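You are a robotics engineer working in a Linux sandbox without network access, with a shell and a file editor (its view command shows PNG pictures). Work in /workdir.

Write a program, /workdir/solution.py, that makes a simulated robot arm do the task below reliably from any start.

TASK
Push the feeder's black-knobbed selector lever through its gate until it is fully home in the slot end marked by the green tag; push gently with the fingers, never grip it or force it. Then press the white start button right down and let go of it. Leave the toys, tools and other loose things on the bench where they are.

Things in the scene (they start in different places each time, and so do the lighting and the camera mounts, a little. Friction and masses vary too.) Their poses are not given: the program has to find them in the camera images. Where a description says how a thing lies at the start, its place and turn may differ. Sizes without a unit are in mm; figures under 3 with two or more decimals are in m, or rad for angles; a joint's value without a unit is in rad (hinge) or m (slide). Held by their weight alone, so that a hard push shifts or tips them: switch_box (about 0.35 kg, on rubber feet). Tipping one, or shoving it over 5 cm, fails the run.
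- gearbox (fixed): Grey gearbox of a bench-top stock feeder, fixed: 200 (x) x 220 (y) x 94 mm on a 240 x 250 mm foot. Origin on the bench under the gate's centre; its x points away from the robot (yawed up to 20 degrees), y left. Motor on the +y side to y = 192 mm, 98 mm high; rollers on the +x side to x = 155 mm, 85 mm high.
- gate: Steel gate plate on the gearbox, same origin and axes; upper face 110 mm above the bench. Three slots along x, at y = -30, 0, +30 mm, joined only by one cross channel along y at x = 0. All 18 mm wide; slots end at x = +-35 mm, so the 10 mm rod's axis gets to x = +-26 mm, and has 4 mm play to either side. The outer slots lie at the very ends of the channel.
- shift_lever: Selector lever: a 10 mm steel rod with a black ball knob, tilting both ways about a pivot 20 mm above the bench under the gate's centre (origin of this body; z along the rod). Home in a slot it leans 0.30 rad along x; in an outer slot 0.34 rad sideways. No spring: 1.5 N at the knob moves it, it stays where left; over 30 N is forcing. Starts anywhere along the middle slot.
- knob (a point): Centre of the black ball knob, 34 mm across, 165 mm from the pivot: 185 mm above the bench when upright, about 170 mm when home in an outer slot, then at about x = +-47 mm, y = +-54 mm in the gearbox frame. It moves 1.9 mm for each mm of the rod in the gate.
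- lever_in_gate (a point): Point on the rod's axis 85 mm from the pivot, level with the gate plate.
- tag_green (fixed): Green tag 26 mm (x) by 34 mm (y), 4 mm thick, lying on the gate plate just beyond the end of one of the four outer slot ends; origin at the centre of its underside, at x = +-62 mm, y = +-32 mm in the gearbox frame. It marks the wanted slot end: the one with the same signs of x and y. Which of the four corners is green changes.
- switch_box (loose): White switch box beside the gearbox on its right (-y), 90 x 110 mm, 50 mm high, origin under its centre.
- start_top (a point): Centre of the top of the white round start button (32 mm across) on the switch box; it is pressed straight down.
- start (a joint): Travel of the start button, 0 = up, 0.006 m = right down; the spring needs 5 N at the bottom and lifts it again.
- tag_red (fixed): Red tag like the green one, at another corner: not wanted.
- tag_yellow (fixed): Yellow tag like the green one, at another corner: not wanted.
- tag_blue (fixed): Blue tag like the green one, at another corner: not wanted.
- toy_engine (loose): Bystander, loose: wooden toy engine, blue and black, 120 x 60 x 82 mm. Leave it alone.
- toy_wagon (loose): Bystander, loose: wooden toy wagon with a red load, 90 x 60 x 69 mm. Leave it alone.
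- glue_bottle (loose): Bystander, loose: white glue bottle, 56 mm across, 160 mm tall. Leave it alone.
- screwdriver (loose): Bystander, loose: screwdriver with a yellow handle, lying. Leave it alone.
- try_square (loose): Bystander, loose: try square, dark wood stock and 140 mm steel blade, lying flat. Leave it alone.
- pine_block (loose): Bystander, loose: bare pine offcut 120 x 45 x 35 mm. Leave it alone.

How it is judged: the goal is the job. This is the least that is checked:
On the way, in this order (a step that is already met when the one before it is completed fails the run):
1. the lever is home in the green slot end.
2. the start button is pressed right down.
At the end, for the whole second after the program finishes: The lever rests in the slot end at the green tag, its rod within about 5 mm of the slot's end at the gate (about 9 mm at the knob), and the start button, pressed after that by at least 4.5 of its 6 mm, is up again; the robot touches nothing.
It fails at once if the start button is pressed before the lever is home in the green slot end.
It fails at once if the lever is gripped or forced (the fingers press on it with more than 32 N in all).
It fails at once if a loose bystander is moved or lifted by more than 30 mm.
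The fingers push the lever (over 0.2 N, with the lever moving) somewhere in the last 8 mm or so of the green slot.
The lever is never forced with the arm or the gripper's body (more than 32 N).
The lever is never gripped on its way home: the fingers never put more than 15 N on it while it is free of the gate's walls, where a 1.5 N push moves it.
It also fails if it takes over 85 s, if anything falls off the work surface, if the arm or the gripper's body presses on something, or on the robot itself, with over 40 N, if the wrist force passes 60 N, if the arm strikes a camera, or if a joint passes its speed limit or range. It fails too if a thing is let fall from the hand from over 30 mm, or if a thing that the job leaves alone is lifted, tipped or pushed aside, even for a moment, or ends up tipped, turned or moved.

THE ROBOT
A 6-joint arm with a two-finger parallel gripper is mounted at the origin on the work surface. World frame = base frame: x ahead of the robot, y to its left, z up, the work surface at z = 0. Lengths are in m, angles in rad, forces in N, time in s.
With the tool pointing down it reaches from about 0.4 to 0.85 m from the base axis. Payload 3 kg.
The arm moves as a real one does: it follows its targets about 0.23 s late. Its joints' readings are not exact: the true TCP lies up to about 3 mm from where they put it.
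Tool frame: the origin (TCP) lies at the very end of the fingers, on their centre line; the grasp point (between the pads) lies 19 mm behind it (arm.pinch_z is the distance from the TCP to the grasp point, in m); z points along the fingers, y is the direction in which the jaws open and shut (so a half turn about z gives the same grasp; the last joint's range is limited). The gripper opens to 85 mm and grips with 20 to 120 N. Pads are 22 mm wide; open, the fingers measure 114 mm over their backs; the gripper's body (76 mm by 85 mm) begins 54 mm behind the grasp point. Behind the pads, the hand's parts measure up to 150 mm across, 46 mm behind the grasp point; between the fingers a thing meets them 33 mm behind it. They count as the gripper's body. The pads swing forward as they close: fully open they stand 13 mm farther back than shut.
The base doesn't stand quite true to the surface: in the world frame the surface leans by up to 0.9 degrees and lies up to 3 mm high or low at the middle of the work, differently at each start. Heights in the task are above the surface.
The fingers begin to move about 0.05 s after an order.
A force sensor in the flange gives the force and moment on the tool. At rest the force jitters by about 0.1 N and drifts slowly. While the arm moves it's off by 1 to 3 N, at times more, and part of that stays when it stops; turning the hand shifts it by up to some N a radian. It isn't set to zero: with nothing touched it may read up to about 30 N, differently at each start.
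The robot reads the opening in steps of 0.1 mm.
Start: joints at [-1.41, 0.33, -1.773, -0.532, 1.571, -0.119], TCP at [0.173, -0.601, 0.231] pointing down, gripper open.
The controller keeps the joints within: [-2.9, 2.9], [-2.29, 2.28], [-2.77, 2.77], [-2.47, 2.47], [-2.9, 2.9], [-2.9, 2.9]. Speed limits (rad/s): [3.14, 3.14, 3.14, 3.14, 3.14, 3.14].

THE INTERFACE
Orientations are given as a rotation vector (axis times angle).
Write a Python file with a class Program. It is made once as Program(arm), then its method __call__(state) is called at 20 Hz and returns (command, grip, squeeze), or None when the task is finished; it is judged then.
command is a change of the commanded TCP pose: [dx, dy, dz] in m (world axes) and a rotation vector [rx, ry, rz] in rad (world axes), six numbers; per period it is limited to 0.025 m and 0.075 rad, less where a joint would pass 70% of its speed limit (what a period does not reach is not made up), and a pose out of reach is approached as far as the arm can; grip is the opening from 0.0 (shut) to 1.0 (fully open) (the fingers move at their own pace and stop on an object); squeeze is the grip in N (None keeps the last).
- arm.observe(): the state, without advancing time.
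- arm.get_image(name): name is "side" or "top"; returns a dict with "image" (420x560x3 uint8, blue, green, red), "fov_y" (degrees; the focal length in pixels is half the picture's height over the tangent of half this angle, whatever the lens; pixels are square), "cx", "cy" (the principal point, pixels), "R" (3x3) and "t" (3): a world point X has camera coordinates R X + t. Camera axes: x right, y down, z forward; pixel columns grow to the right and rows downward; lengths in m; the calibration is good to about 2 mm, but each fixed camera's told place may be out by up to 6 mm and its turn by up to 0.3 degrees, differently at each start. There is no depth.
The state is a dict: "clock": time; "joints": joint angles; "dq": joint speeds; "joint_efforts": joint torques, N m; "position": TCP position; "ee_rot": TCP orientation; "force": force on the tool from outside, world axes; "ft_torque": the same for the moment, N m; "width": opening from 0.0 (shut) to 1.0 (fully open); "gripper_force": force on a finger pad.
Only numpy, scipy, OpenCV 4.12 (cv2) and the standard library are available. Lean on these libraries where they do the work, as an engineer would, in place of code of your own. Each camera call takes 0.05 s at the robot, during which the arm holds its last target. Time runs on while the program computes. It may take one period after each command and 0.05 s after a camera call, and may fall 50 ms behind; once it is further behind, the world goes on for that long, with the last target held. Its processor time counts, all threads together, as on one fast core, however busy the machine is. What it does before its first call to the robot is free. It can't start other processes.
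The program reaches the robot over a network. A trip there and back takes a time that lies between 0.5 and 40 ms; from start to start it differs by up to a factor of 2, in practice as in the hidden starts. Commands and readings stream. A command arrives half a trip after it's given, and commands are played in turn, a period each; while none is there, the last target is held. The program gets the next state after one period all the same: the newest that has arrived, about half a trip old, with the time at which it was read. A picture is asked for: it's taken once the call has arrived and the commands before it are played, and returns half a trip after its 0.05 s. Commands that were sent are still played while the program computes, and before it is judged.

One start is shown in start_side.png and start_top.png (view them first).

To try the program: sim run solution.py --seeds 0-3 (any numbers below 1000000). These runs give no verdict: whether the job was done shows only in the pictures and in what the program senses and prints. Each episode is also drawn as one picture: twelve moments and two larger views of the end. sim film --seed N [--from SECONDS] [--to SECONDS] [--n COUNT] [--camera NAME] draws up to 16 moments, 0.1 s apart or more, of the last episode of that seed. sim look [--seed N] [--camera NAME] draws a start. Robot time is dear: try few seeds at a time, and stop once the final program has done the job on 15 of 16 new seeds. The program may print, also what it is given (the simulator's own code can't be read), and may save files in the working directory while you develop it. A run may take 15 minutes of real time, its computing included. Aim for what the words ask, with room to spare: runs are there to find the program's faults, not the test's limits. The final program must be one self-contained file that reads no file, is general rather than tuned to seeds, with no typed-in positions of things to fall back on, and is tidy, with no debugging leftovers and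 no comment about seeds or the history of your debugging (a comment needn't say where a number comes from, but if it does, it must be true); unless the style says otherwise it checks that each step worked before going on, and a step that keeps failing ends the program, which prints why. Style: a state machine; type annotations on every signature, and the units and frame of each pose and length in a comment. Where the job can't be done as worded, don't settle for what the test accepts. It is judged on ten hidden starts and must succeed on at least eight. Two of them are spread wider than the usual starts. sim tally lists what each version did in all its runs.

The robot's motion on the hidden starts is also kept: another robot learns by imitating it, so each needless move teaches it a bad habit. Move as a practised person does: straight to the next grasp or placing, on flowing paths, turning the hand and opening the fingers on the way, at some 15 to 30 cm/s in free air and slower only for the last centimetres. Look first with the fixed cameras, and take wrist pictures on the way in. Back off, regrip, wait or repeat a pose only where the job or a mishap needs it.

View /workdir/start_side.png

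View /workdir/start_top.png

```bash
cd /workdir; ls -la; sim --help; sim run --help; sim look --help; nproc; python3 -c "import cv2,scipy,numpy;print(cv2.__version__,scipy.__version__,numpy.__version__)"
```

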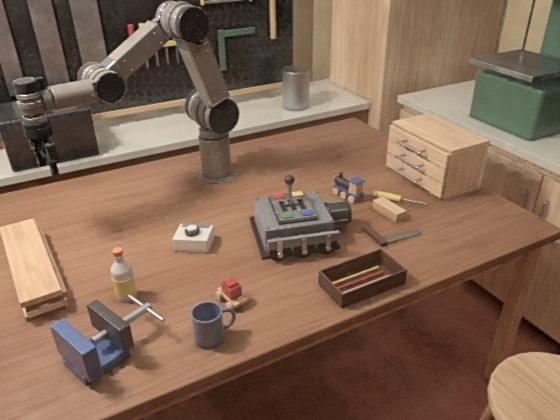

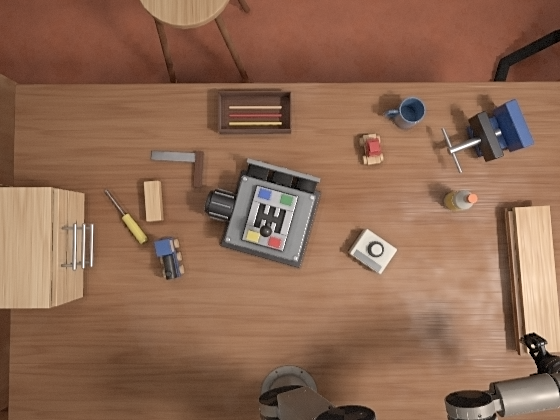

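```text
total 644
drwxr-xr-x  3 agent agent   4096 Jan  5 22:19 .
drwxr-xr-x 23 root  root    4096 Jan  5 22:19 ..
drwxr-xr-x  2 agent agent   4096 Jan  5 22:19 pics
-rw-r--r--  1 agent agent 333251 Jan  1  1970 start_side.png
-rw-r--r--  1 agent agent 307846 Jan  1  1970 start_top.png
usage: sim [-h] {run,look,film,tally} ...

positional arguments:
  {run,look,film,tally}

options:
  -h, --help            show this help message and exit
usage: sim run [-h] [--seeds SEEDS] [--film] program

positional arguments:
  program

options:
  -h, --help     show this help message and exit
  --seeds SEEDS
  --film
usage: sim look [-h] [--seed SEED] [--camera CAMERA]

options:
  -h, --help       show this help message and exit
  --seed SEED
  --camera CAMERA
4
4.12.0 1.16.1 2.3.5
```

```bash
cd /workdir; mkdir -p data; cat > grab.py <<'E'
import pickle, time, numpy as np
class Program:
    def __init__(self, arm):
        self.arm=arm
    def __call__(self, s):
        d={n:self.arm.get_image(n) for n in ("top","side")}
        d['top2']=self.arm.get_image('top')
        d['state']=s
        name='data/g_%d.pkl'%(abs(d['top']['t'][0]*1e7)%100000)
        pickle.dump(d,open('/workdir/'+name,'wb'))
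        print(name, s, self.arm.pinch_z, [a for a in dir(self.arm) if a[0]!='_'])
        for n in ('top','side'): print({k:v for k,v in d[n].items() if k!='image'})
        return None
E
time sim run grab.py --seeds 0-5; ls data pics; sim look --seed 7; sim tally
```

```text
seed 0: ran (1.53 s)
  peaks (forces smoothed over 0.04 s; joint_speed as a share of its limit): {'wrist_N': 0.03, 'joint_speed': 0.0}
  printed:
    data/g_11480.pkl {'clock': 0.0, 'joints': array([-1.4099617 ,  0.33038055, -1.77327007, -0.53166851,  1.57079963,
           -0.11901687]), 'dq': array([ 1.53593488e-03, -6.98168752e-04, -2.84960808e-03, -1.43904293e-03,
           -2.09873640e-03, -8.37277615e-05]), 'joint_efforts': array([-9.34228177e-02, -4.90486624e+01,  2.30675864e+01, -5.66014975e+00,
           -4.67677206e-04,  5.30394680e-03]), 'position': array([ 0.17257629, -0.60045578,  0.23073628]), 'ee_rot': array([-2.50889565e+00,  1.88941100e+00,  1.34036907e-03]), 'force': array([  4.31043309,   7.65366522, -12.77963766]), 'ft_torque': array([ 0.26178108, -0.02334348,  0.07577027]), 'gripper_force': 0.0, 'width': 0.9998126463700234} 0.0187 ['PlanningError', 'get_image', 'observe', 'pinch_z']
    {'fov_y': 46.72597653589156, 'cx': 277.4830966436171, 'cy': 206.70233626182653, 'R': array([[-0.00735672, -0.9999503 , -0.00672849],
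           [-0.99778672,  0.00778516, -0.0660383 ],
           [ 0.0660874 ,  0.00622778, -0.9977944 ]]), 't': array([0.011148  , 0.57899021, 1.43300718])}
    {'fov_y': 44.673938559201524, 'cx': 286.1243015251163, 'cy': 210.57119537272217, 'R': array([[ 0.47748988,  0.87840829,  0.02005717],
           [ 0.43868931, -0.21856212, -0.87165491],
           [-0.76128516,  0.42500527, -0.48970953]]), 't': array([-0.28141834, -0.13059141,  2.06852584])}
seed 1: ran (1.56 s)
  peaks (forces smoothed over 0.04 s; joint_speed as a share of its limit): {'wrist_N': 0.02, 'joint_speed': 0.0}
  printed:
    data/g_41565.pkl {'clock': 0.0, 'joints': array([-1.41020636,  0.33038824, -1.77327992, -0.53167687,  1.57079912,
           -0.11899608]), 'dq': array([-0.00047694,  0.00055834, -0.00189583,  0.00033258,  0.00302019,
            0.00210226]), 'joint_efforts': array([ 4.86237709e-01, -3.74259773e+01,  2.29940682e+01, -5.65270761e+00,
            2.72553551e-02,  1.23373989e-02]), 'position': array([ 0.17242889, -0.60049578,  0.2307285 ]), 'ee_rot': array([-2.50863999e+00,  1.88974033e+00,  1.35119019e-03]), 'force': array([ 0.96543152, -7.74634763, -3.30754075]), 'ft_torque': array([0.02956904, 0.00371548, 0.02253498]), 'gripper_force': 0.0, 'width': 0.9998126463700234} 0.0187 ['PlanningError', 'get_image', 'observe', 'pinch_z']
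    {'fov_y': 46.72597653589156, 'cx': 277.4830966436171, 'cy': 206.70233626182653, 'R': array([[-2.01794246e-02, -9.99794810e-01, -1.76906679e-03],
           [-9.97855056e-01,  2.02504226e-02, -6.22511585e-02],
           [ 6.22742095e-02,  5.09079679e-04, -9.98058948e-01]]), 't': array([0.03415654, 0.57480625, 1.4546025 ])}
    {'fov_y': 44.673938559201524, 'cx': 286.1243015251163, 'cy': 210.57119537272217, 'R': array([[ 0.49525263,  0.86820505, -0.0307381 ],
           [ 0.41554676, -0.26781659, -0.86924977],
           [-0.76291921,  0.41772511, -0.49341667]]), 't': array([-0.29845515, -0.12010676,  2.07018527])}
seed 2: ran (1.55 s)
  peaks (forces smoothed over 0.04 s; joint_speed as a share of its limit): {'wrist_N': 0.03, 'joint_speed': 0.0}
  printed:
    data/g_23265.pkl {'clock': 0.0, 'joints': array([-1.40987486,  0.33038794, -1.77327614, -0.53166916,  1.57079392,
           -0.11898972]), 'dq': array([-0.00093626, -0.0010318 ,  0.00122219,  0.00038783,  0.00164832,
           -0.00209754]), 'joint_efforts': array([-2.24816143e-01, -4.90244024e+01,  2.30840227e+01, -5.66165891e+00,
           -2.14657205e-03, -9.57248096e-03]), 'position': array([ 0.17262674, -0.6004385 ,  0.23072879]), 'ee_rot': array([-2.50894828e+00,  1.88933330e+00,  1.36117481e-03]), 'force': array([ -0.32792119,  -2.58195494, -11.08686615]), 'ft_torque': array([ 0.050904  , -0.16801633,  0.03958551]), 'gripper_force': 0.0, 'width': 0.9998126463700234} 0.0187 ['PlanningError', 'get_image', 'observe', 'pinch_z']
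    {'fov_y': 46.72597653589156, 'cx': 277.4830966436171, 'cy': 206.70233626182653, 'R': array([[ 0.01456874, -0.99982568,  0.01167744],
           [-0.99714098, -0.01539366, -0.0739791 ],
           [ 0.07414597, -0.01056627, -0.99719142]]), 't': array([-0.00232659,  0.58199978,  1.45223226])}
    {'fov_y': 44.673938559201524, 'cx': 286.1243015251163, 'cy': 210.57119537272217, 'R': array([[ 0.46798948,  0.88345584,  0.02217257],
           [ 0.47025047, -0.2277044 , -0.85265186],
           [-0.74823148,  0.40945876, -0.52200879]]), 't': array([-0.27494578, -0.17270271,  2.07107042])}
seed 3: ran (1.51 s)
  peaks (forces smoothed over 0.04 s; joint_speed as a share of its limit): {'wrist_N': 0.02, 'joint_speed': 0.0}
  printed:
    data/g_96475.pkl {'clock': 0.0, 'joints': array([-1.40978102,  0.33038739, -1.77328255, -0.53167067,  1.57081524,
           -0.11900007]), 'dq': array([-0.00111167,  0.00119956,  0.00031741,  0.00065956, -0.00059358,
           -0.00162147]), 'joint_efforts': array([-5.89421998e-01, -4.93075696e+01,  2.29893090e+01, -5.64041472e+00,
           -6.74510587e-03, -1.92569087e-03]), 'position': array([ 0.17268753, -0.60041944,  0.23072626]), 'ee_rot': array([-2.50903202e+00,  1.88919155e+00,  1.34298915e-03]), 'force': array([3.74935075, 0.28972321, 0.94548193]), 'ft_torque': array([-0.01493344, -0.04672599,  0.03942735]), 'gripper_force': 0.0, 'width': 0.9998126463700234} 0.0187 ['PlanningError', 'get_image', 'observe', 'pinch_z']
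    {'fov_y': 46.72597653589156, 'cx': 277.4830966436171, 'cy': 206.70233626182653, 'R': array([[ 0.02354718, -0.9996621 , -0.01100961],
           [-0.99791758, -0.02284174, -0.06032213],
           [ 0.06005027,  0.0124071 , -0.99811824]]), 't': array([0.0196476 , 0.55664246, 1.4581735 ])}
    {'fov_y': 44.673938559201524, 'cx': 286.1243015251163, 'cy': 210.57119537272217, 'R': array([[ 0.4696789 ,  0.88271246,  0.01484728],
           [ 0.4538333 , -0.22698461, -0.86169213],
           [-0.75725628,  0.4114568 , -0.50721419]]), 't': array([-0.26845233, -0.13604322,  2.03928729])}
seed 4: ran (1.57 s)
  peaks (forces smoothed over 0.04 s; joint_speed as a share of its limit): {'wrist_N': 0.03, 'joint_speed': 0.0}
  printed:
    data/g_8168.pkl {'clock': 0.0, 'joints': array([-1.41017808,  0.33038886, -1.77327671, -0.53166431,  1.57080154,
           -0.11900066]), 'dq': array([-0.00027788,  0.00060606, -0.00103952, -0.00127488, -0.00133178,
            0.00051277]), 'joint_efforts': array([ 3.76663121e-01, -3.75219926e+01,  2.29578197e+01, -5.64610994e+00,
           -1.14343128e-03, -7.27815577e-03]), 'position': array([ 0.17244616, -0.60048919,  0.23072681]), 'ee_rot': array([-2.50866413e+00,  1.88969391e+00,  1.35987593e-03]), 'force': array([-9.67695476, -1.08663157, -2.76775642]), 'ft_torque': array([-0.05077602,  0.26648514,  0.09498725]), 'gripper_force': 0.0, 'width': 0.9998126463700234} 0.0187 ['PlanningError', 'get_image', 'observe', 'pinch_z']
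    {'fov_y': 46.72597653589156, 'cx': 277.4830966436171, 'cy': 206.70233626182653, 'R': array([[ 0.01195553, -0.99987704, -0.01014712],
           [-0.99754564, -0.01122627, -0.06911342],
           [ 0.06899101,  0.0109485 , -0.9975572 ]]), 't': array([0.02081686, 0.58160331, 1.45699554])}
    {'fov_y': 44.673938559201524, 'cx': 286.1243015251163, 'cy': 210.57119537272217, 'R': array([[ 0.47009302,  0.88261529, -0.00167154],
           [ 0.42985486, -0.23059984, -0.8729539 ],
           [-0.77086792,  0.40965102, -0.48779985]]), 't': array([-0.25434453, -0.1094439 ,  2.10541761])}
seed 5: ran (1.54 s)
  peaks (forces smoothed over 0.04 s; joint_speed as a share of its limit): {'wrist_N': 0.02, 'joint_speed': 0.0}
  printed:
    data/g_81589.pkl {'clock': 0.0, 'joints': array([-1.40991366,  0.33037934, -1.77328111, -0.53168183,  1.570805  ,
           -0.11901041]), 'dq': array([ 0.00059127,  0.00288719, -0.00186916, -0.00289313,  0.00071462,
           -0.00020925]), 'joint_efforts': array([-1.56024852e-01, -3.71214484e+01,  2.31001159e+01, -5.65262651e+00,
           -1.51476125e-02,  6.16591587e-03]), 'position': array([ 0.17260614, -0.60044612,  0.23073456]), 'ee_rot': array([-2.50893378e+00,  1.88935798e+00,  1.33062822e-03]), 'force': array([ 1.48892379, -8.90673554, -1.83644894]), 'ft_torque': array([-0.62086051, -0.04981972, -0.27758149]), 'gripper_force': 0.0, 'width': 0.9998126463700234} 0.0187 ['PlanningError', 'get_image', 'observe', 'pinch_z']
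    {'fov_y': 46.72597653589156, 'cx': 277.4830966436171, 'cy': 206.70233626182653, 'R': array([[-0.01620265, -0.99986681,  0.00195773],
           [-0.99795459,  0.01605051, -0.06187907],
           [ 0.0618394 , -0.00295633, -0.99808173]]), 't': array([0.01815896, 0.56576649, 1.44471482])}
    {'fov_y': 44.673938559201524, 'cx': 286.1243015251163, 'cy': 210.57119537272217, 'R': array([[ 0.49121367,  0.87099359, -0.00890432],
           [ 0.4242567 , -0.24817084, -0.87087168],
           [-0.76073345,  0.42400636, -0.49142978]]), 't': array([-0.28153095, -0.10469354,  2.0589445 ])}
6 run
data:
g_11480.pkl
g_23265.pkl
g_41565.pkl
g_81589.pkl
g_8168.pkl
g_96475.pkl

pics:
picture: /workdir/pics/look_1.png
version 1, grab.py: 6 runs, on seeds 0-5; peak wrist force 0 N, highest fall 0 mm, largest shift of a thing to be left alone 0 mm
The program as it stands hasn't run.

real	0m6.554s
user	0m0.026s
sys	0m0.000s
```

```bash
cd /workdir; cat > crop.py <<'E'
import pickle,glob,cv2,numpy as np
fs=sorted(glob.glob('data/g_*.pkl'))
for n,(x0,y0,x1,y1) in dict(top=(190,140,420,300),side=(150,150,380,310)).items():
    ims=[cv2.resize(pickle.load(open(f,'rb'))[n]['image'][y0:y1,x0:x1],None,fx=3.5,fy=3.5,interpolation=cv2.INTER_CUBIC) for f in fs]
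    cv2.imwrite(f'pics/c_{n}.png',np.vstack([np.hstack(ims[i:i+2]) for i in (0,2,4)]))
d=pickle.load(open(fs[0],'rb'))
print((d['top']['image'].astype(float)-d['top2']['image']).std())
cv2.imwrite('pics/z.png',np.hstack([cv2.resize(d['top']['image'][170:270,220:320],None,fx=9,fy=9,interpolation=cv2.INTER_CUBIC),cv2.resize(d['side']['image'][165:265,245:345],None,fx=9,fy=9,interpolation=cv2.INTER_CUBIC)]))
E
python3 crop.py
```

View /workdir/pics/c_top.png

View /workdir/pics/c_side.png

View /workdir/pics/z.png

View /workdir/pics/look_1.png

```text
2.030877966567322
```

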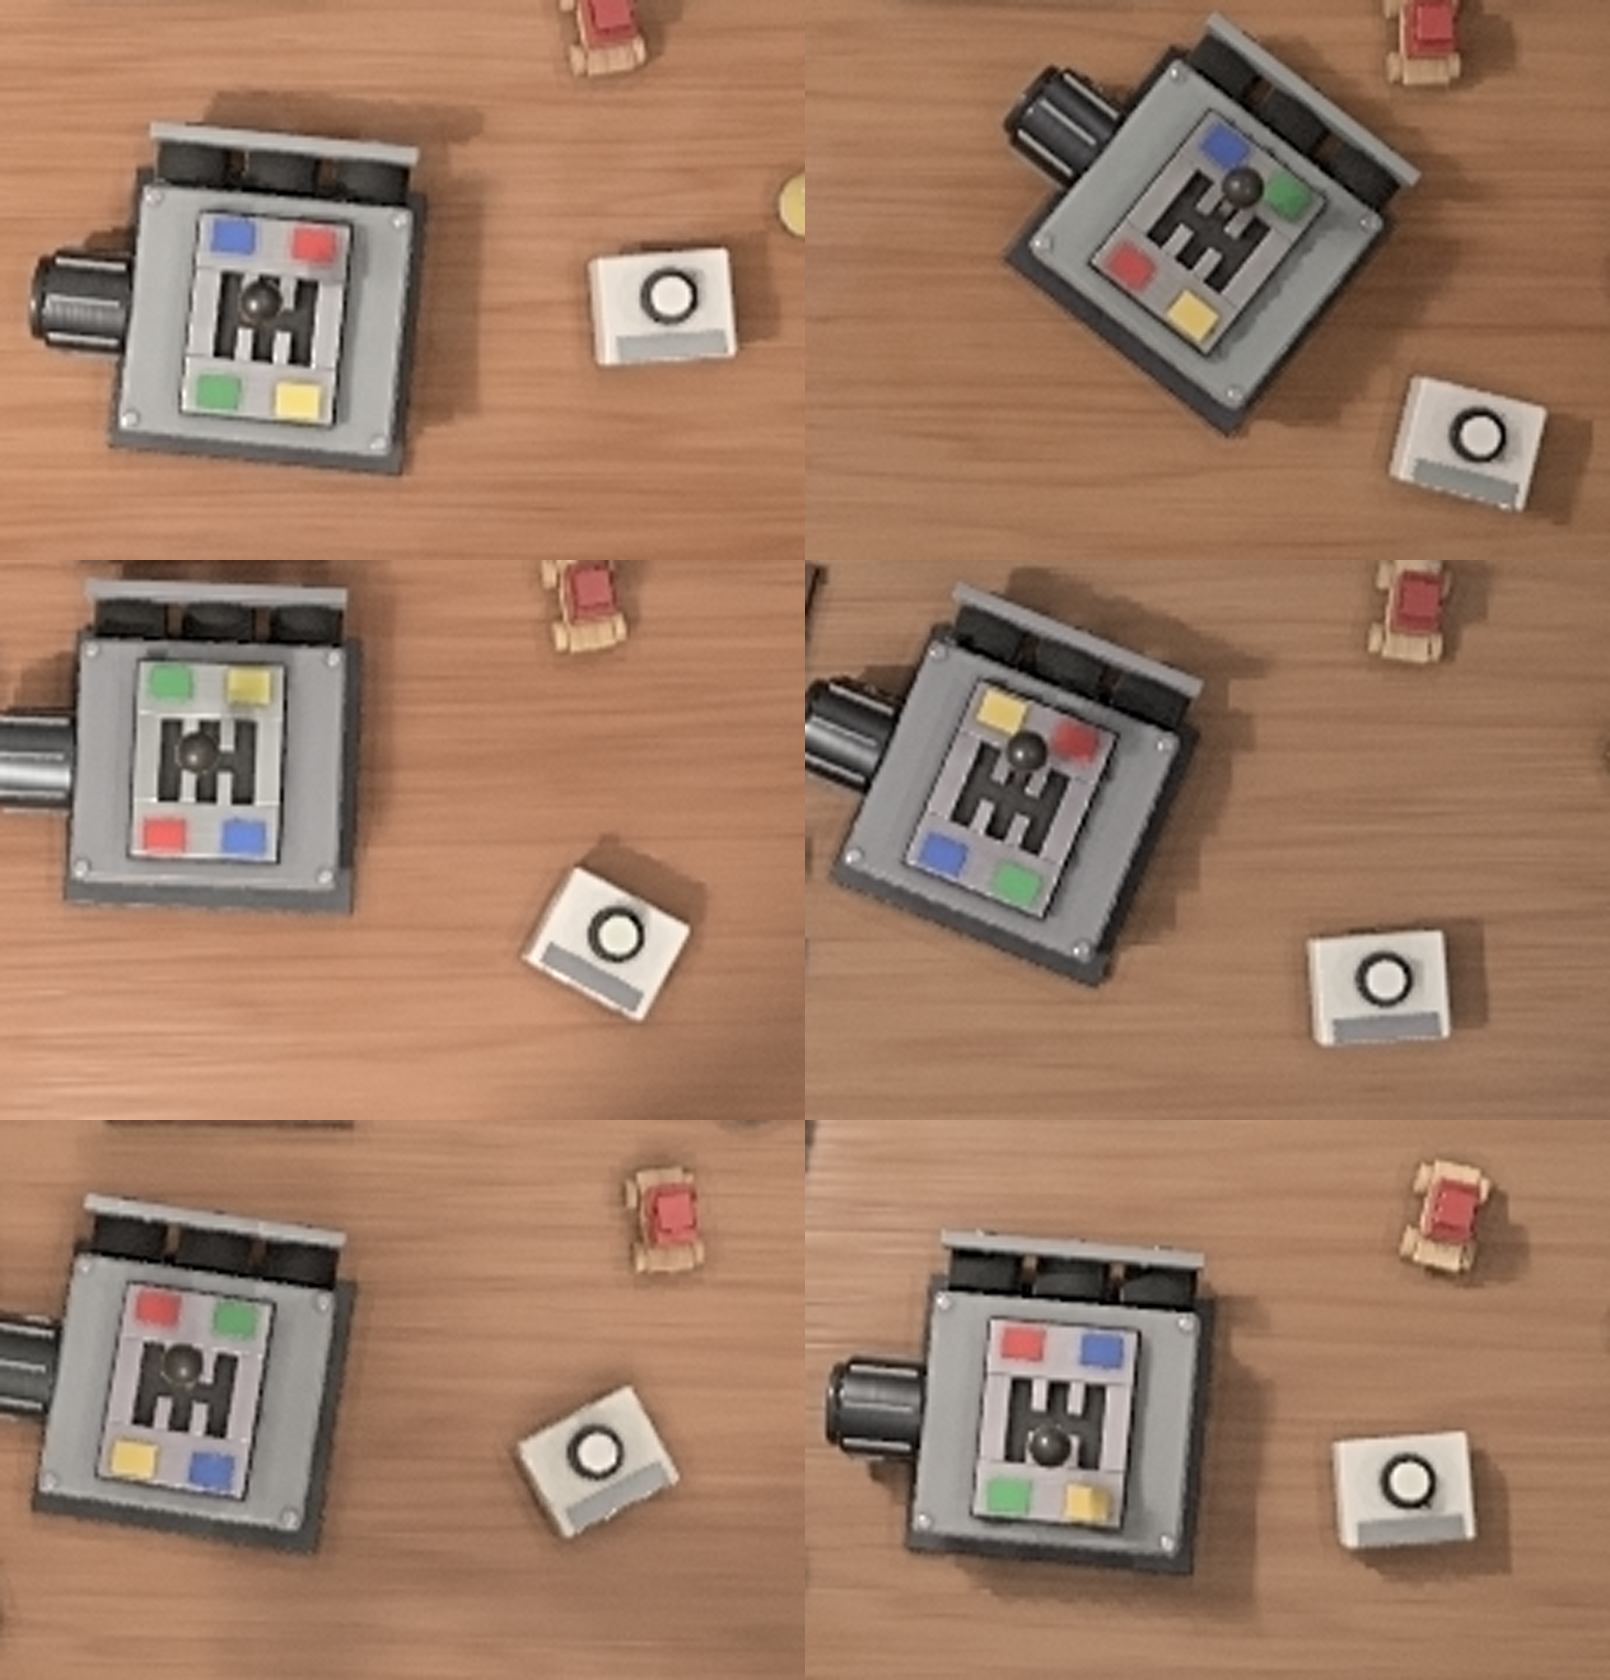

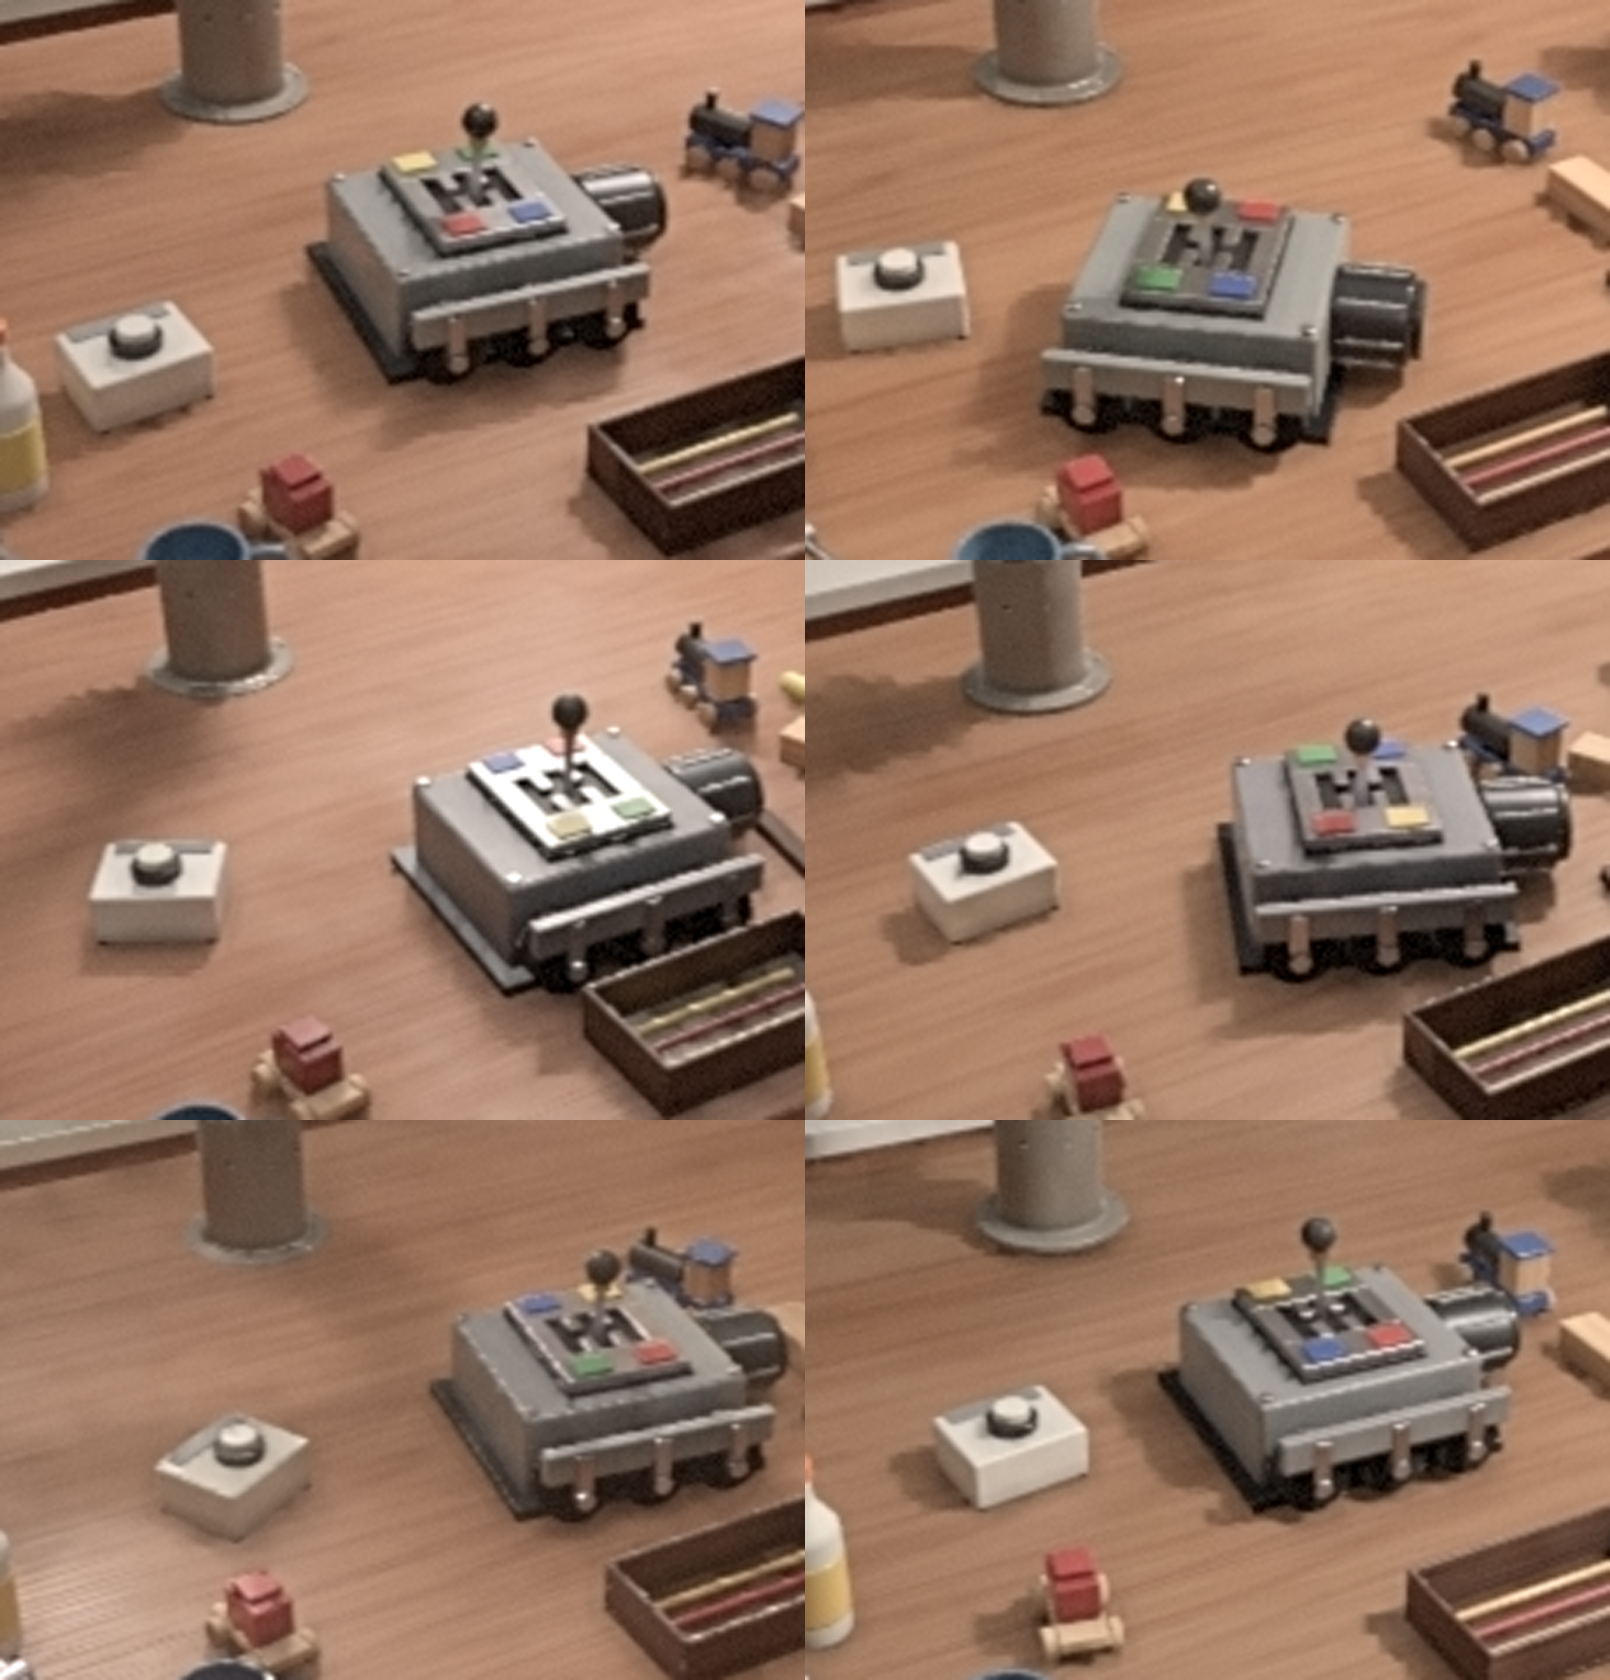

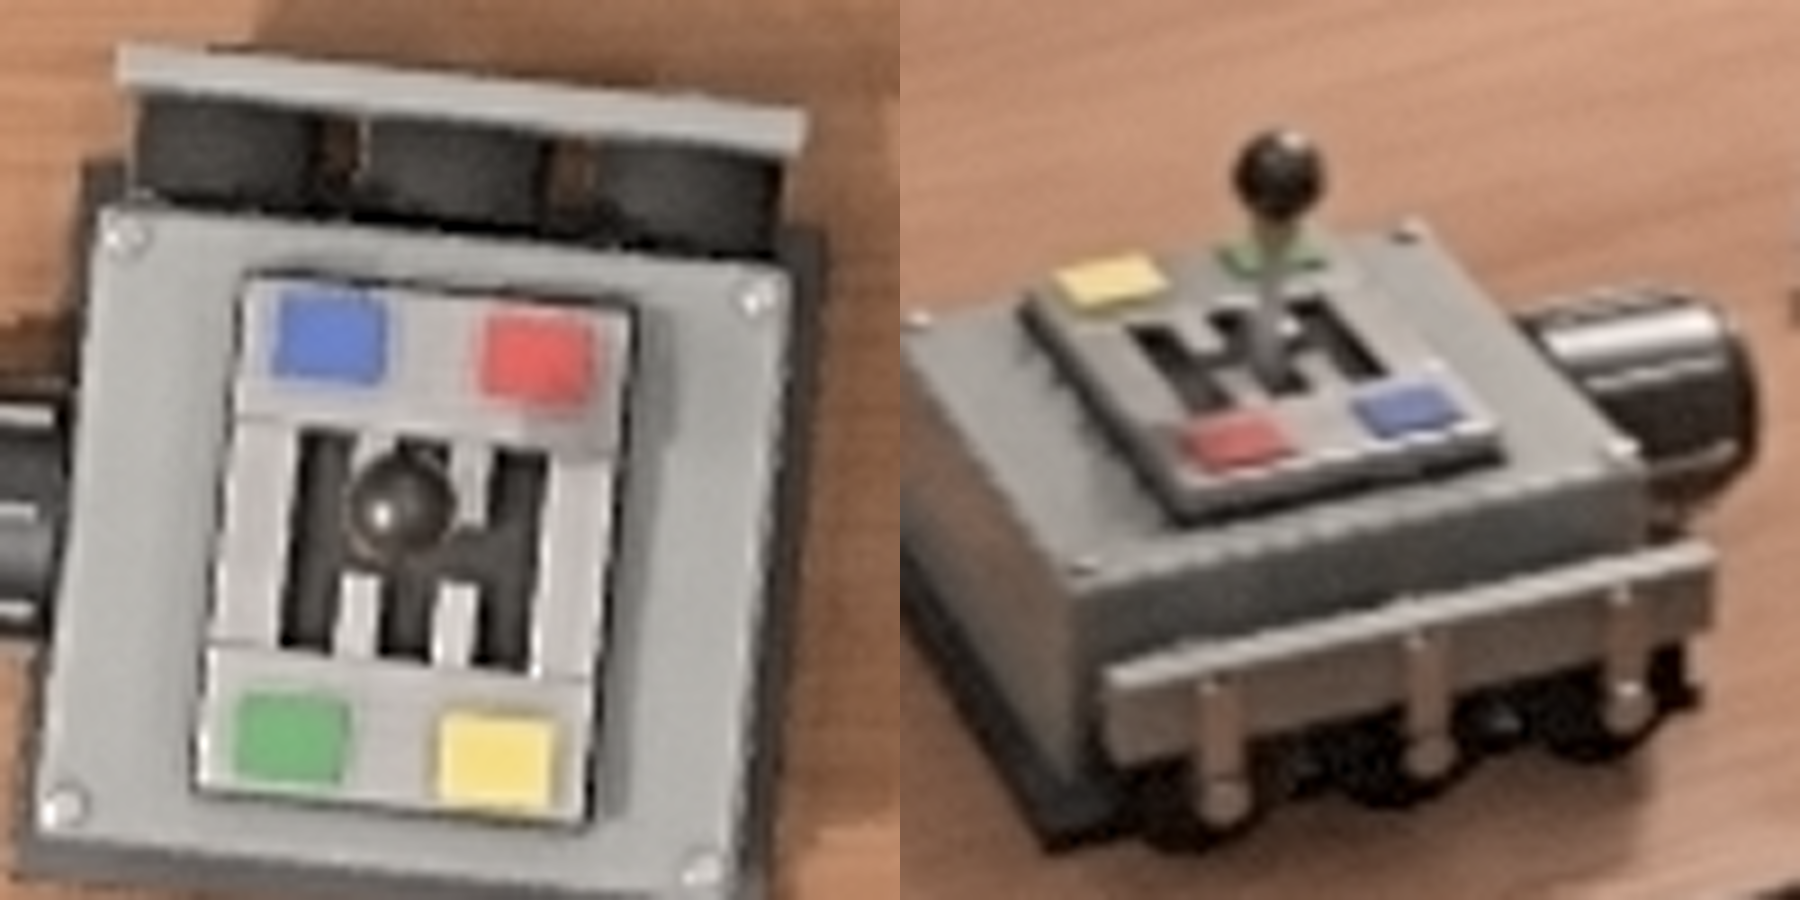

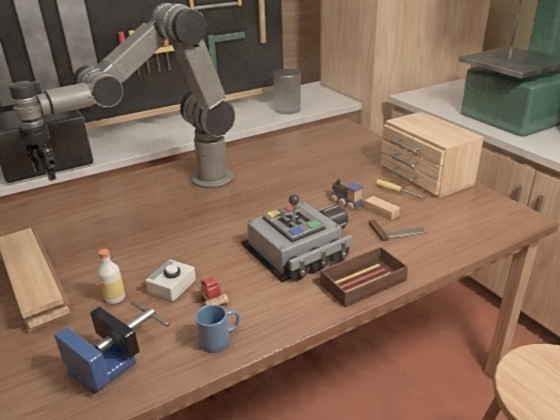

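```bash
cd /workdir; cat > vis.py <<'E'
from __future__ import annotations

import itertools
from dataclasses import dataclass

import cv2
import numpy as np
from scipy.optimize import least_squares
from scipy.spatial.transform import Rotation

Array = np.ndarray

# Gearbox frame (origin on the bench under the gate's centre), m.
PIVOT_Z = 0.020
LEVER_LENGTH = 0.165
KNOB_RADIUS = 0.017
GATE_Z = 0.110
TAG_Z = 0.114
TAG_XY = np.array([0.062, 0.032])
TAG_HALF = np.array([0.013, 0.017])
SLOT_PITCH = 0.030
SLOT_HALF = np.array([0.035, 0.009])
PLATE_HALF = np.array([0.078, 0.052])  # the part of the plate that is matched
HOME_XY = np.array([0.047, 0.054])  # knob centre when home
CORNERS = np.array([[1, 1], [1, -1], [-1, -1], [-1, 1]], float)
BUTTON_RADIUS = 0.016
COLLAR_RADIUS = 0.023
BOX_Z = 0.050
TAG_HUES = {"green": (65, 25), "blue": (113, 15), "red": (177, 7), "yellow": (26, 7)}


class Picture:
    """One image of a fixed camera with its calibration."""

    def __init__(self, shot: dict) -> None:
        self.image: Array = shot["image"]
        self.R, self.t = np.asarray(shot["R"]), np.asarray(shot["t"])
        self.focal = self.image.shape[0] / 2 / np.tan(np.radians(shot["fov_y"]) / 2)  # px
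        self.principal = np.array([shot["cx"], shot["cy"]])  # px
        self.eye = -self.R.T @ self.t  # world, m

    def project(self, points: Array) -> Array:
        """World points (m) to pixels."""
        local = points @ self.R.T + self.t
        return self.focal * local[..., :2] / local[..., 2:] + self.principal

    def rays(self, pixels: Array) -> Array:
        """Unit lines of sight (world axes) through pixels."""
        flat = (pixels - self.principal) / self.focal
        rays = np.concatenate([flat, np.ones_like(flat[..., :1])], axis=-1) @ self.R
        return rays / np.linalg.norm(rays, axis=-1, keepdims=True)

    def on_plane(self, pixels: Array, z: float) -> Array:
        """World points (m) seen at pixels on the level plane at height z (m)."""
        rays = self.rays(pixels)
        return self.eye + rays * (z - self.eye[2]) / rays[..., 2:]


def turn(yaw: float) -> Array:
    """Matrix of a turn by yaw (rad) about the vertical."""
    return Rotation.from_euler("z", yaw).as_matrix()


def knob_at(x: float, y: float) -> Array:
    """Knob centre (gearbox frame, m) above x, y on its sphere about the pivot."""
    return np.array([x, y, PIVOT_Z + np.sqrt(LEVER_LENGTH**2 - x * x - y * y)])


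@dataclass
class Gate:
    origin: Array  # gearbox origin in the world frame, m
    yaw: float  # gearbox x axis from world x, rad
    goal: Array  # signs of the green corner's x and y in the gearbox frame

    def to_world(self, points: Array) -> Array:
        return points @ turn(self.yaw).T + self.origin

    def to_local(self, points: Array) -> Array:
        return (points - self.origin) @ turn(self.yaw)


def tag_candidates(top: Picture) -> dict[str, list[Array]]:
    """World points (m) of the tag-sized blobs of each tag colour."""
    hue, saturation, value = cv2.split(cv2.cvtColor(top.image, cv2.COLOR_BGR2HSV))
    tag_area = 4 * TAG_HALF.prod() * (top.focal / (top.eye[2] - TAG_Z)) ** 2  # px^2
    found = {}
    for colour, (middle, spread) in TAG_HUES.items():
        off_hue = np.abs((hue.astype(int) - middle + 90) % 180 - 90)
        mask = ((off_hue <= spread) & (saturation > 55) & (value > 50)).astype(np.uint8)
        mask = cv2.morphologyEx(mask, cv2.MORPH_OPEN, np.ones((3, 3), np.uint8))
        _, _, stats, centres = cv2.connectedComponentsWithStats(mask)
        areas = stats[:, cv2.CC_STAT_AREA] / tag_area
        found[colour] = list(top.on_plane(centres[(areas > 0.35) & (areas < 1.8)], TAG_Z))
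    return found


def find_gate(top: Picture) -> Gate | None:
    """The gate whose corners best explain a green blob and at least two other tags."""
    blobs = tag_candidates(top)
    greens = blobs.pop("green")
    others = [point for points in blobs.values() for point in points]
    tags = np.column_stack([CORNERS * TAG_XY, np.full(4, TAG_Z)])  # gearbox frame, m
    miss = 0.010  # m, a tag with no blob this near counts as unseen
    best, best_cost = None, 1.8 * miss
    for green, other in itertools.product(greens, others):
        for i, j in itertools.permutations(range(4), 2):
            seen, model = other - green, tags[j] - tags[i]
            yaw = float(np.angle(complex(*seen[:2]) / complex(*model[:2])))
            if abs(yaw) > np.pi / 2 or abs(np.linalg.norm(seen) - np.linalg.norm(model)) > miss:
                continue
            gate = Gate((green + other - turn(yaw) @ (tags[i] + tags[j])) / 2, yaw, CORNERS[i])
            gaps = np.linalg.norm(gate.to_world(tags)[:, None] - [green, *others], axis=2)
            cost = np.minimum(gaps.min(axis=1), miss).sum()
            if cost < best_cost:
                best, best_cost = gate, cost
    return best


def cover(outside: Array, blur: float) -> Array:
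    """Share of a pixel covered by a shape whose edge it lies `outside` of (both in m)."""
    return 0.5 - 0.5 * np.tanh(outside / blur)


def outside_box(xy: Array, centre: Array, half: Array) -> Array:
    return (np.abs(xy - centre) - half).max(axis=-1)


def misfit(layers: list[Array], colours: Array) -> Array:
    """What is left of pixel colours after painting each layer in its best flat colour."""
    basis = np.column_stack(layers)
    paint = np.linalg.solve(basis.T @ basis + 1e-6 * np.eye(len(layers)), basis.T @ colours)
    return (basis @ paint - colours).ravel()


class GateMatcher:
    """Compares the top picture with a drawing of plate, slots, tags and knob."""

    BLUR = 0.0014  # m

    def __init__(self, top: Picture, gate: Gate) -> None:
        self.eye = top.eye
        outline = top.project(gate.to_world(np.column_stack([CORNERS * PLATE_HALF, np.full(4, GATE_Z)])))
        mask = cv2.fillConvexPoly(np.zeros(top.image.shape[:2], np.uint8), outline.round().astype(np.int32), 1)
        pixels = np.argwhere(mask)[:, ::-1].astype(float)
        self.colours = top.image[mask > 0].astype(float)
        self.rays = top.rays(pixels)
        self.on_plate, self.on_tags = top.on_plane(pixels, GATE_Z), top.on_plane(pixels, TAG_Z)

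    def residuals(self, gate: Gate, knob: Array) -> Array:
        plate, level = gate.to_local(self.on_plate)[:, :2], gate.to_local(self.on_tags)[:, :2]
        cuts = [outside_box(plate, np.array([0, y]), SLOT_HALF) for y in (-SLOT_PITCH, 0, SLOT_PITCH)]
        cuts.append(outside_box(plate, np.zeros(2), SLOT_HALF[1] + np.array([0, SLOT_PITCH])))
        layers = [np.ones(len(plate)), cover(np.min(cuts, axis=0), self.BLUR)]
        layers += [cover(outside_box(level, c * TAG_XY, TAG_HALF), self.BLUR) for c in CORNERS]
        off_centre = np.linalg.norm(np.cross(self.rays, gate.to_world(knob_at(*knob)) - self.eye), axis=1)
        ball = cover(off_centre - KNOB_RADIUS, self.BLUR)
        layers = [layer * (1 - ball) for layer in layers]
        layers[0] += ball
        layers[1] += ball
        return misfit(layers, self.colours)

    def fit(self, gate: Gate, guesses: Array) -> tuple[Gate, Array]:
        knob = min(guesses, key=lambda k: np.square(self.residuals(gate, k)).sum())
        def unpack(p: Array) -> tuple[Gate, Array]:
            return Gate(np.array([p[0], p[1], 0.0]), p[2], gate.goal), p[3:]
        r = least_squares(lambda p: self.residuals(*unpack(p)), [*gate.origin[:2], gate.yaw, *knob],
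                          x_scale=[1e-3, 1e-3, 1e-2, 1e-3, 1e-3], loss="soft_l1", f_scale=20, ftol=1e-4, max_nfev=15)
        self.rms=np.sqrt(np.mean(r.fun**2))/self.colours.std()
        return unpack(r.x)


def find_button(top: Picture, gate: Gate) -> tuple[Array, float]:
    scale = top.focal / (top.eye[2] - BOX_Z - 0.015)  # px per m
    reach = int(round(0.028 * scale))
    radius = np.hypot(*np.mgrid[-reach:reach + 1, -reach:reach + 1]) / scale
    ring = cover(radius - BUTTON_RADIUS, 0.0014) - cover(radius - COLLAR_RADIUS, 0.0014)
    score = cv2.matchTemplate(top.image.min(axis=2).astype(np.float32), ring.astype(np.float32), cv2.TM_CCOEFF_NORMED)
    _, best, _, (u, v) = cv2.minMaxLoc(score)
    fine = cv2.resize(cv2.getRectSubPix(score,(7,7),(u,v)), None, fx=15, fy=15, interpolation=cv2.INTER_LANCZOS4)
    px = np.array([u, v]) + (np.array(cv2.minMaxLoc(fine)[3]) - 52) / 15 + reach
    cv2.circle(score,(u,v),6,0,-1)
    return px, best, score.max()
E
cat > tv.py <<'E'
import pickle,glob,time,sys
from vis import *
ims=[]
for f in sorted(glob.glob('data/g_*.pkl')):
    d=pickle.load(open(f,'rb')); top=Picture(d['top']); side=Picture(d['side'])
    t=time.process_time(); g0=find_gate(top); m=GateMatcher(top,g0)
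    gs=np.array([[x,0] for x in np.linspace(-.05,.05,15)])
    g,k=m.fit(g0,gs); px,b,b2=find_button(top,g); t=time.process_time()-t
    ms=GateMatcher(side,g); gs_,_=ms.fit(g,[k]); ms=GateMatcher(side,gs_); gs_,_=ms.fit(gs_,[k])
    print(f,np.round(g.origin*1e3,1),round(np.degrees(g.yaw),1),g.goal,'d',np.round((g.origin-g0.origin)*1e3,1),round(np.degrees(g.yaw-g0.yaw),2),'knob',np.round(k*1e3,1),'rms %.2f t %.2f'%(m.rms,t),top.on_plane(px,.07).round(4),round(b,2),round(b2,2),'side',np.round((gs_.origin-g.origin)*1e3,1),round(np.degrees(gs_.yaw-g.yaw),2))
    row=[]
    for p,gg in((top,g),(side,gs_)):
        c=p.project(gg.to_world(np.array([0,0,.13]))).astype(int)-35
        im=cv2.resize(p.image[c[1]:c[1]+70,c[0]:c[0]+70],None,fx=6,fy=6,interpolation=cv2.INTER_CUBIC)
        K=gg.to_world(knob_at(*k)); q=(p.project(K)-c+.5)*6-.5
        cv2.circle(im,tuple(q.round().astype(int)),int(6*.017*p.focal/np.linalg.norm(K-p.eye)),(0,255,255),1)
        row.append(im)
    ims.append(np.hstack(row))
cv2.imwrite('pics/z.png',np.vstack([np.hstack(ims[i:i+2]) for i in (0,2,4)]))
E
OMP_NUM_THREADS=1 python3 tv.py
```

View /workdir/pics/z.png

```text
data/g_11480.pkl [506.6  40.3   0. ] -6.2 [-1.  1.] d [ 0.2  0.4 -0. ] 0.16 knob [9.8 2.3] rms 0.36 t 0.09 [ 0.5232 -0.2908  0.07  ] 0.9 0.44 side [-18.2   5.2   0. ] 0.03
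data/g_23265.pkl [579.6 -70.6   0. ] -37.7 [ 1. -1.] d [ 0.8  0.1 -0. ] 0.33 knob [35.7  0.2] rms 0.39 t 0.08 [ 0.4155 -0.3008  0.07  ] 0.88 0.42 side [11.7 -4.   0. ] 0.53
data/g_41565.pkl [599.2 103.4   0. ] -3.4 [1. 1.] d [-0.3  0.3 -0. ] -0.15 knob [-0.   1.5] rms 0.37 t 0.08 [ 0.4504 -0.2321  0.07  ] 0.86 0.43 side [  9.  -11.7   0. ] 0.07
data/g_81589.pkl [559.   91.9   0. ] -23.0 [-1. -1.] d [ 0.2 -0.1 -0. ] 0.33 knob [35.2 -4.4] rms 0.39 t 0.07 [ 0.4072 -0.2124  0.07  ] 0.88 0.43 side [-3.1 -0.7  0. ] 0.75
data/g_8168.pkl [545.6 126.4   0. ] -8.1 [ 1. -1.] d [-0.3 -0.6  0. ] 0.0 knob [15.4 -1.1] rms 0.31 t 0.08 [ 0.4988 -0.2149  0.07  ] 0.85 0.41 side [-7.9 -1.1  0. ] -0.28
data/g_96475.pkl [494.  77.   0.] -4.0 [-1.  1.] d [-0.   0.7 -0. ] -0.2 knob [-18.6  -1.7] rms 0.35 t 0.09 [ 0.453  -0.2165  0.07  ] 0.91 0.43 side [17.9 -0.2  0. ] -0.26
/workdir/vis.py:66: RuntimeWarning: invalid value encountered in sqrt
  return np.array([x, y, PIVOT_Z + np.sqrt(LEVER_LENGTH**2 - x * x - y * y)])
```

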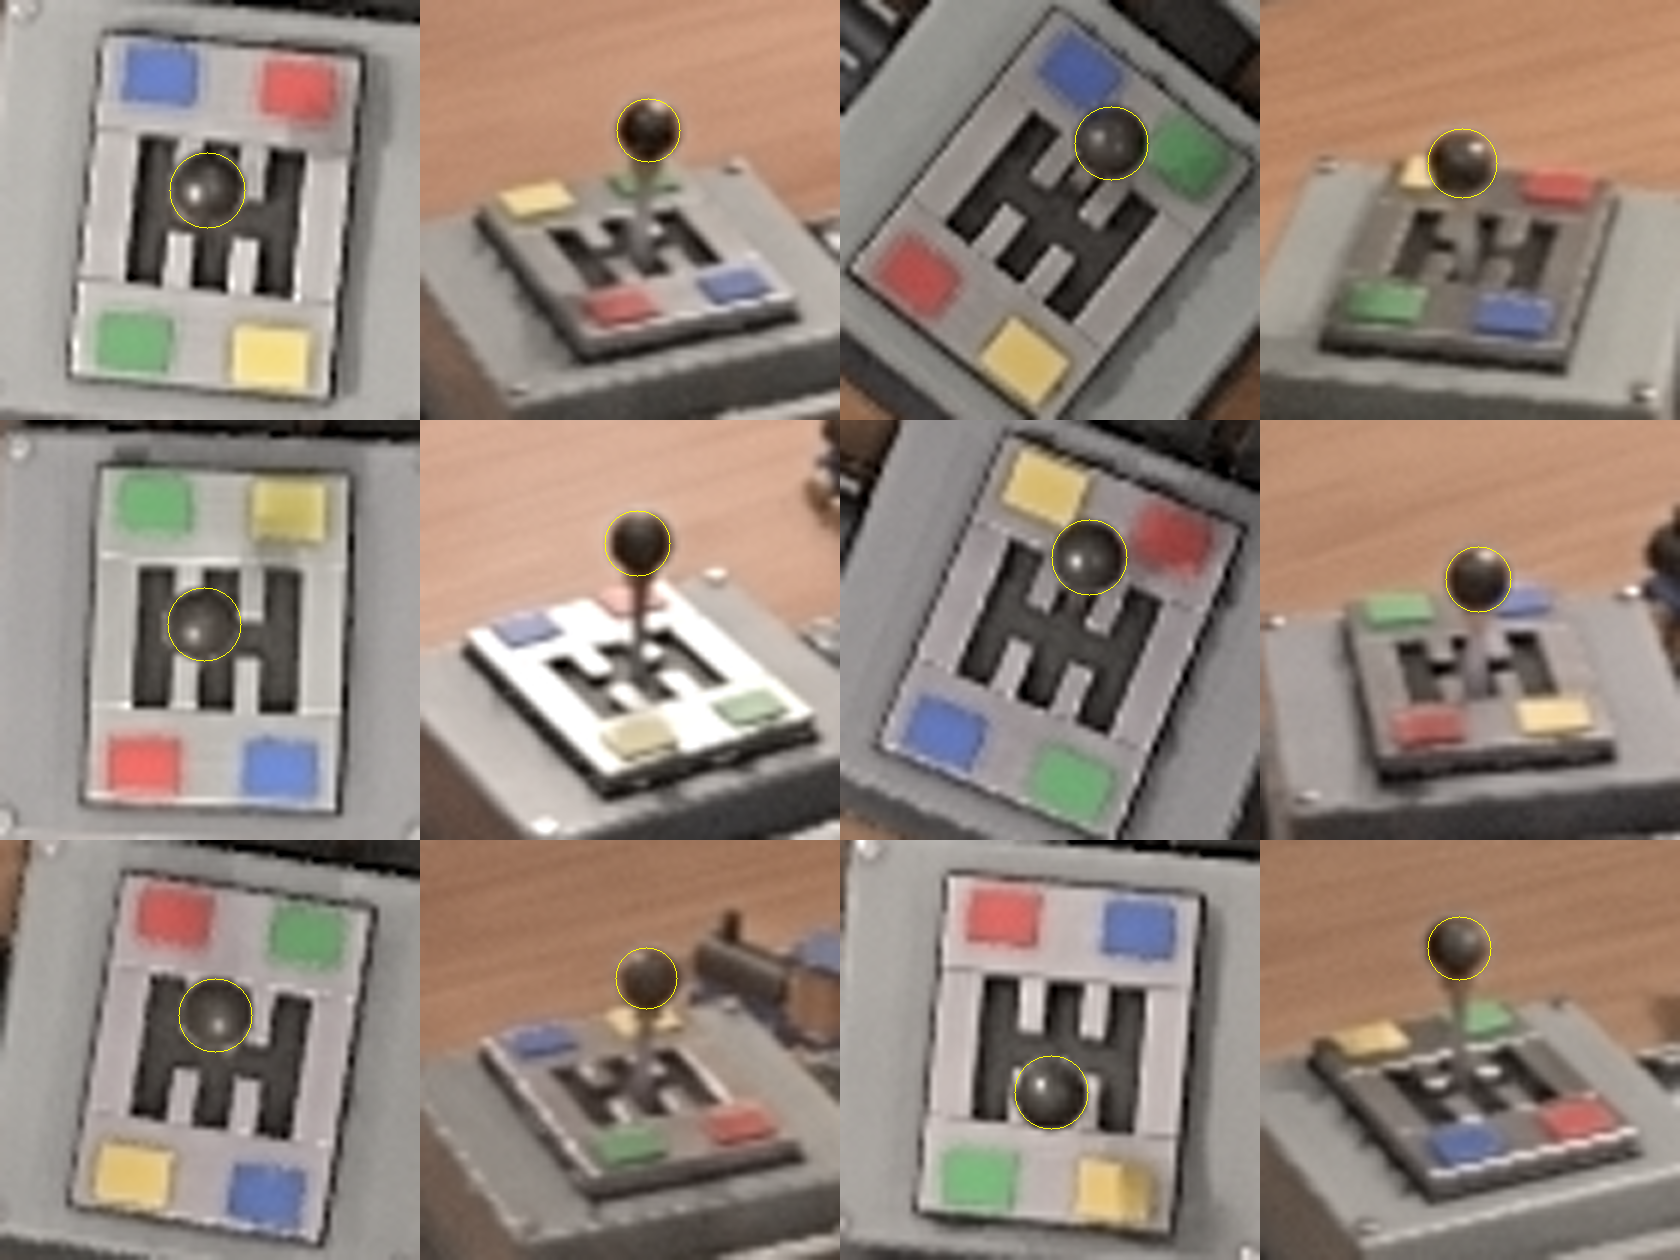

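```bash
cd /workdir; cp vis.py exp.py; cat >> exp.py <<'E'

import pickle
class Program:
    def __init__(self, arm):
        self.arm=arm; self.g=None; self.log=[]; self.ph=0; self.pics=[]
    def __call__(self,s):
        self.s=s
        if self.g is None:
            self.p=s['position'].copy(); self.r=Rotation.from_rotvec(s['ee_rot']); self.g=self.run()
        c=next(self.g,None)
        if c is None:
            pickle.dump((self.log,self.gate.origin,self.gate.yaw,self.k,self.pics),open('/workdir/data/e_%d.pkl'%round(self.k[0]*1e3),'wb')); return None
        self.p=self.p+c[:3]
        self.log.append(dict(s,cmd=self.p.copy(),ph=self.ph))
        return c,0.0,20
    def move(self,q,T,rv=np.zeros(3)):
        n=int(T*20); u=np.linspace(0,1,n+1); u=np.diff(u**3*(10-15*u+6*u*u)); d=np.r_[q-self.p,rv]
        for a in u: yield d*a
    def wait(self,n):
        for _ in range(n): yield np.zeros(6)
    def push(self,d,v,L,F,zf=None):
        f0=self.s['force'].copy()
        for i in range(int(L/v*20)):
            if np.linalg.norm(self.s['force']-f0)>F: break
            c=np.r_[d*v/20,0,0,0]
            if zf: c[2]=zf(self.p+c[:3])-self.p[2]
            yield c
        yield from self.wait(10)
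        self.pics.append(self.arm.get_image('side'))
    def run(self):
        top=Picture(self.arm.get_image('top')); g=find_gate(top)
        g,k=GateMatcher(top,g).fit(g,np.array([[x,0] for x in np.linspace(-.05,.05,15)])); self.gate,self.k=g,k
        b=top.on_plane(find_button(top,g)[0],.07)
        R=turn(g.yaw); s=np.sign(k[0]); sx,sy=g.goal
        rv=(Rotation.from_matrix(R@np.diag([1,-1,-1]))*self.r.inv()).as_rotvec()
        a=g.to_world(knob_at(*k)+[s*.045,0,-.010])
        yield from self.move(a+[0,0,.06],3.5,rv); self.ph=1
        yield from self.move(a,.8); self.ph=2
        yield from self.push(-s*R[:,0],.025,.017+abs(k[0]),6); self.ph=3
        z=.175
        yield from self.move(g.to_world(np.array([s*.042,0,z])),.4)
        yield from self.move(g.to_world(np.array([s*.042,-sy*.045,z])),.6)
        yield from self.move(g.to_world(np.array([0,-sy*.045,z])),.6); self.ph=4
        yield from self.push(sy*R[:,1],.015,.085,5,lambda p:knob_at(0,max(0,sy*g.to_local(p)[1]+.025))[2]-.01); self.ph=5
        y=g.to_local(self.p)[1]; z=.165
        yield from self.move(g.to_world(np.array([0,y-sy*.01,z])),.4)
        yield from self.move(g.to_world(np.array([-sx*.045,y-sy*.01,z])),.6)
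        yield from self.move(g.to_world(np.array([-sx*.045,y+sy*.025,z])),.6); self.ph=6
        yield from self.push(sx*R[:,0],.015,.075,5,lambda p:knob_at(.057,max(0,sx*g.to_local(p)[0]+.028))[2]-.01); self.ph=7
        yield from self.move(self.p-sx*R[:,0]*.01,.4)
        yield from self.move(self.p+[0,0,.06],.7)
        yield from self.move(b+[0,0,.15],1.8)
        yield from self.move(b+[0,0,.02],1.2); self.ph=8
        self.pics.append(self.arm.get_image('top'))
        top=Picture(self.pics[-1]); print(g.goal,k,GateMatcher(top,g).fit(g,[g.goal*HOME_XY]))
        yield from self.push(np.array([0,0,-1.]),.01,.04,7); self.ph=9
        yield from self.move(self.p+[0,0,.04],.7)
E
sim run exp.py --seeds 5; sim run exp.py --seeds 3; ls data; python3 -c "import matplotlib"
```

```text
seed 5: ran (31.26 s)
  peaks (forces smoothed over 0.04 s; joint_speed as a share of its limit): {'wrist_N': 54.35, 'joint_speed': 0.28}
  printed:
    [-1. -1.] [ 0.03520218 -0.00441472] (Gate(origin=array([0.55876222, 0.09203108, 0.        ]), yaw=np.float64(-0.402035911428387), goal=array([-1., -1.])), array([-0.04705042, -0.05619621]))
seed 5 drawn, picture: /workdir/pics/film_7_5.png
1 run
seed 3: ran (30.89 s, 0.06 s of it while the program computed)
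  peaks (forces smoothed over 0.04 s; joint_speed as a share of its limit): {'wrist_N': 49.49, 'joint_speed': 0.3}
  printed:
    [-1.  1.] [-0.0186033  -0.00174183] (Gate(origin=array([0.49396473, 0.07686892, 0.        ]), yaw=np.float64(-0.06684476134892826), goal=array([-1.,  1.])), array([-0.04896412,  0.05432421]))
seed 3 drawn, picture: /workdir/pics/film_8_3.png
1 run
e_-19.pkl
e_35.pkl
g_11480.pkl
g_23265.pkl
g_41565.pkl
g_81589.pkl
g_8168.pkl
g_96475.pkl
Traceback (most recent call last):
  File "<string>", line 1, in <module>
    import matplotlib
ModuleNotFoundError: No module named 'matplotlib'
```

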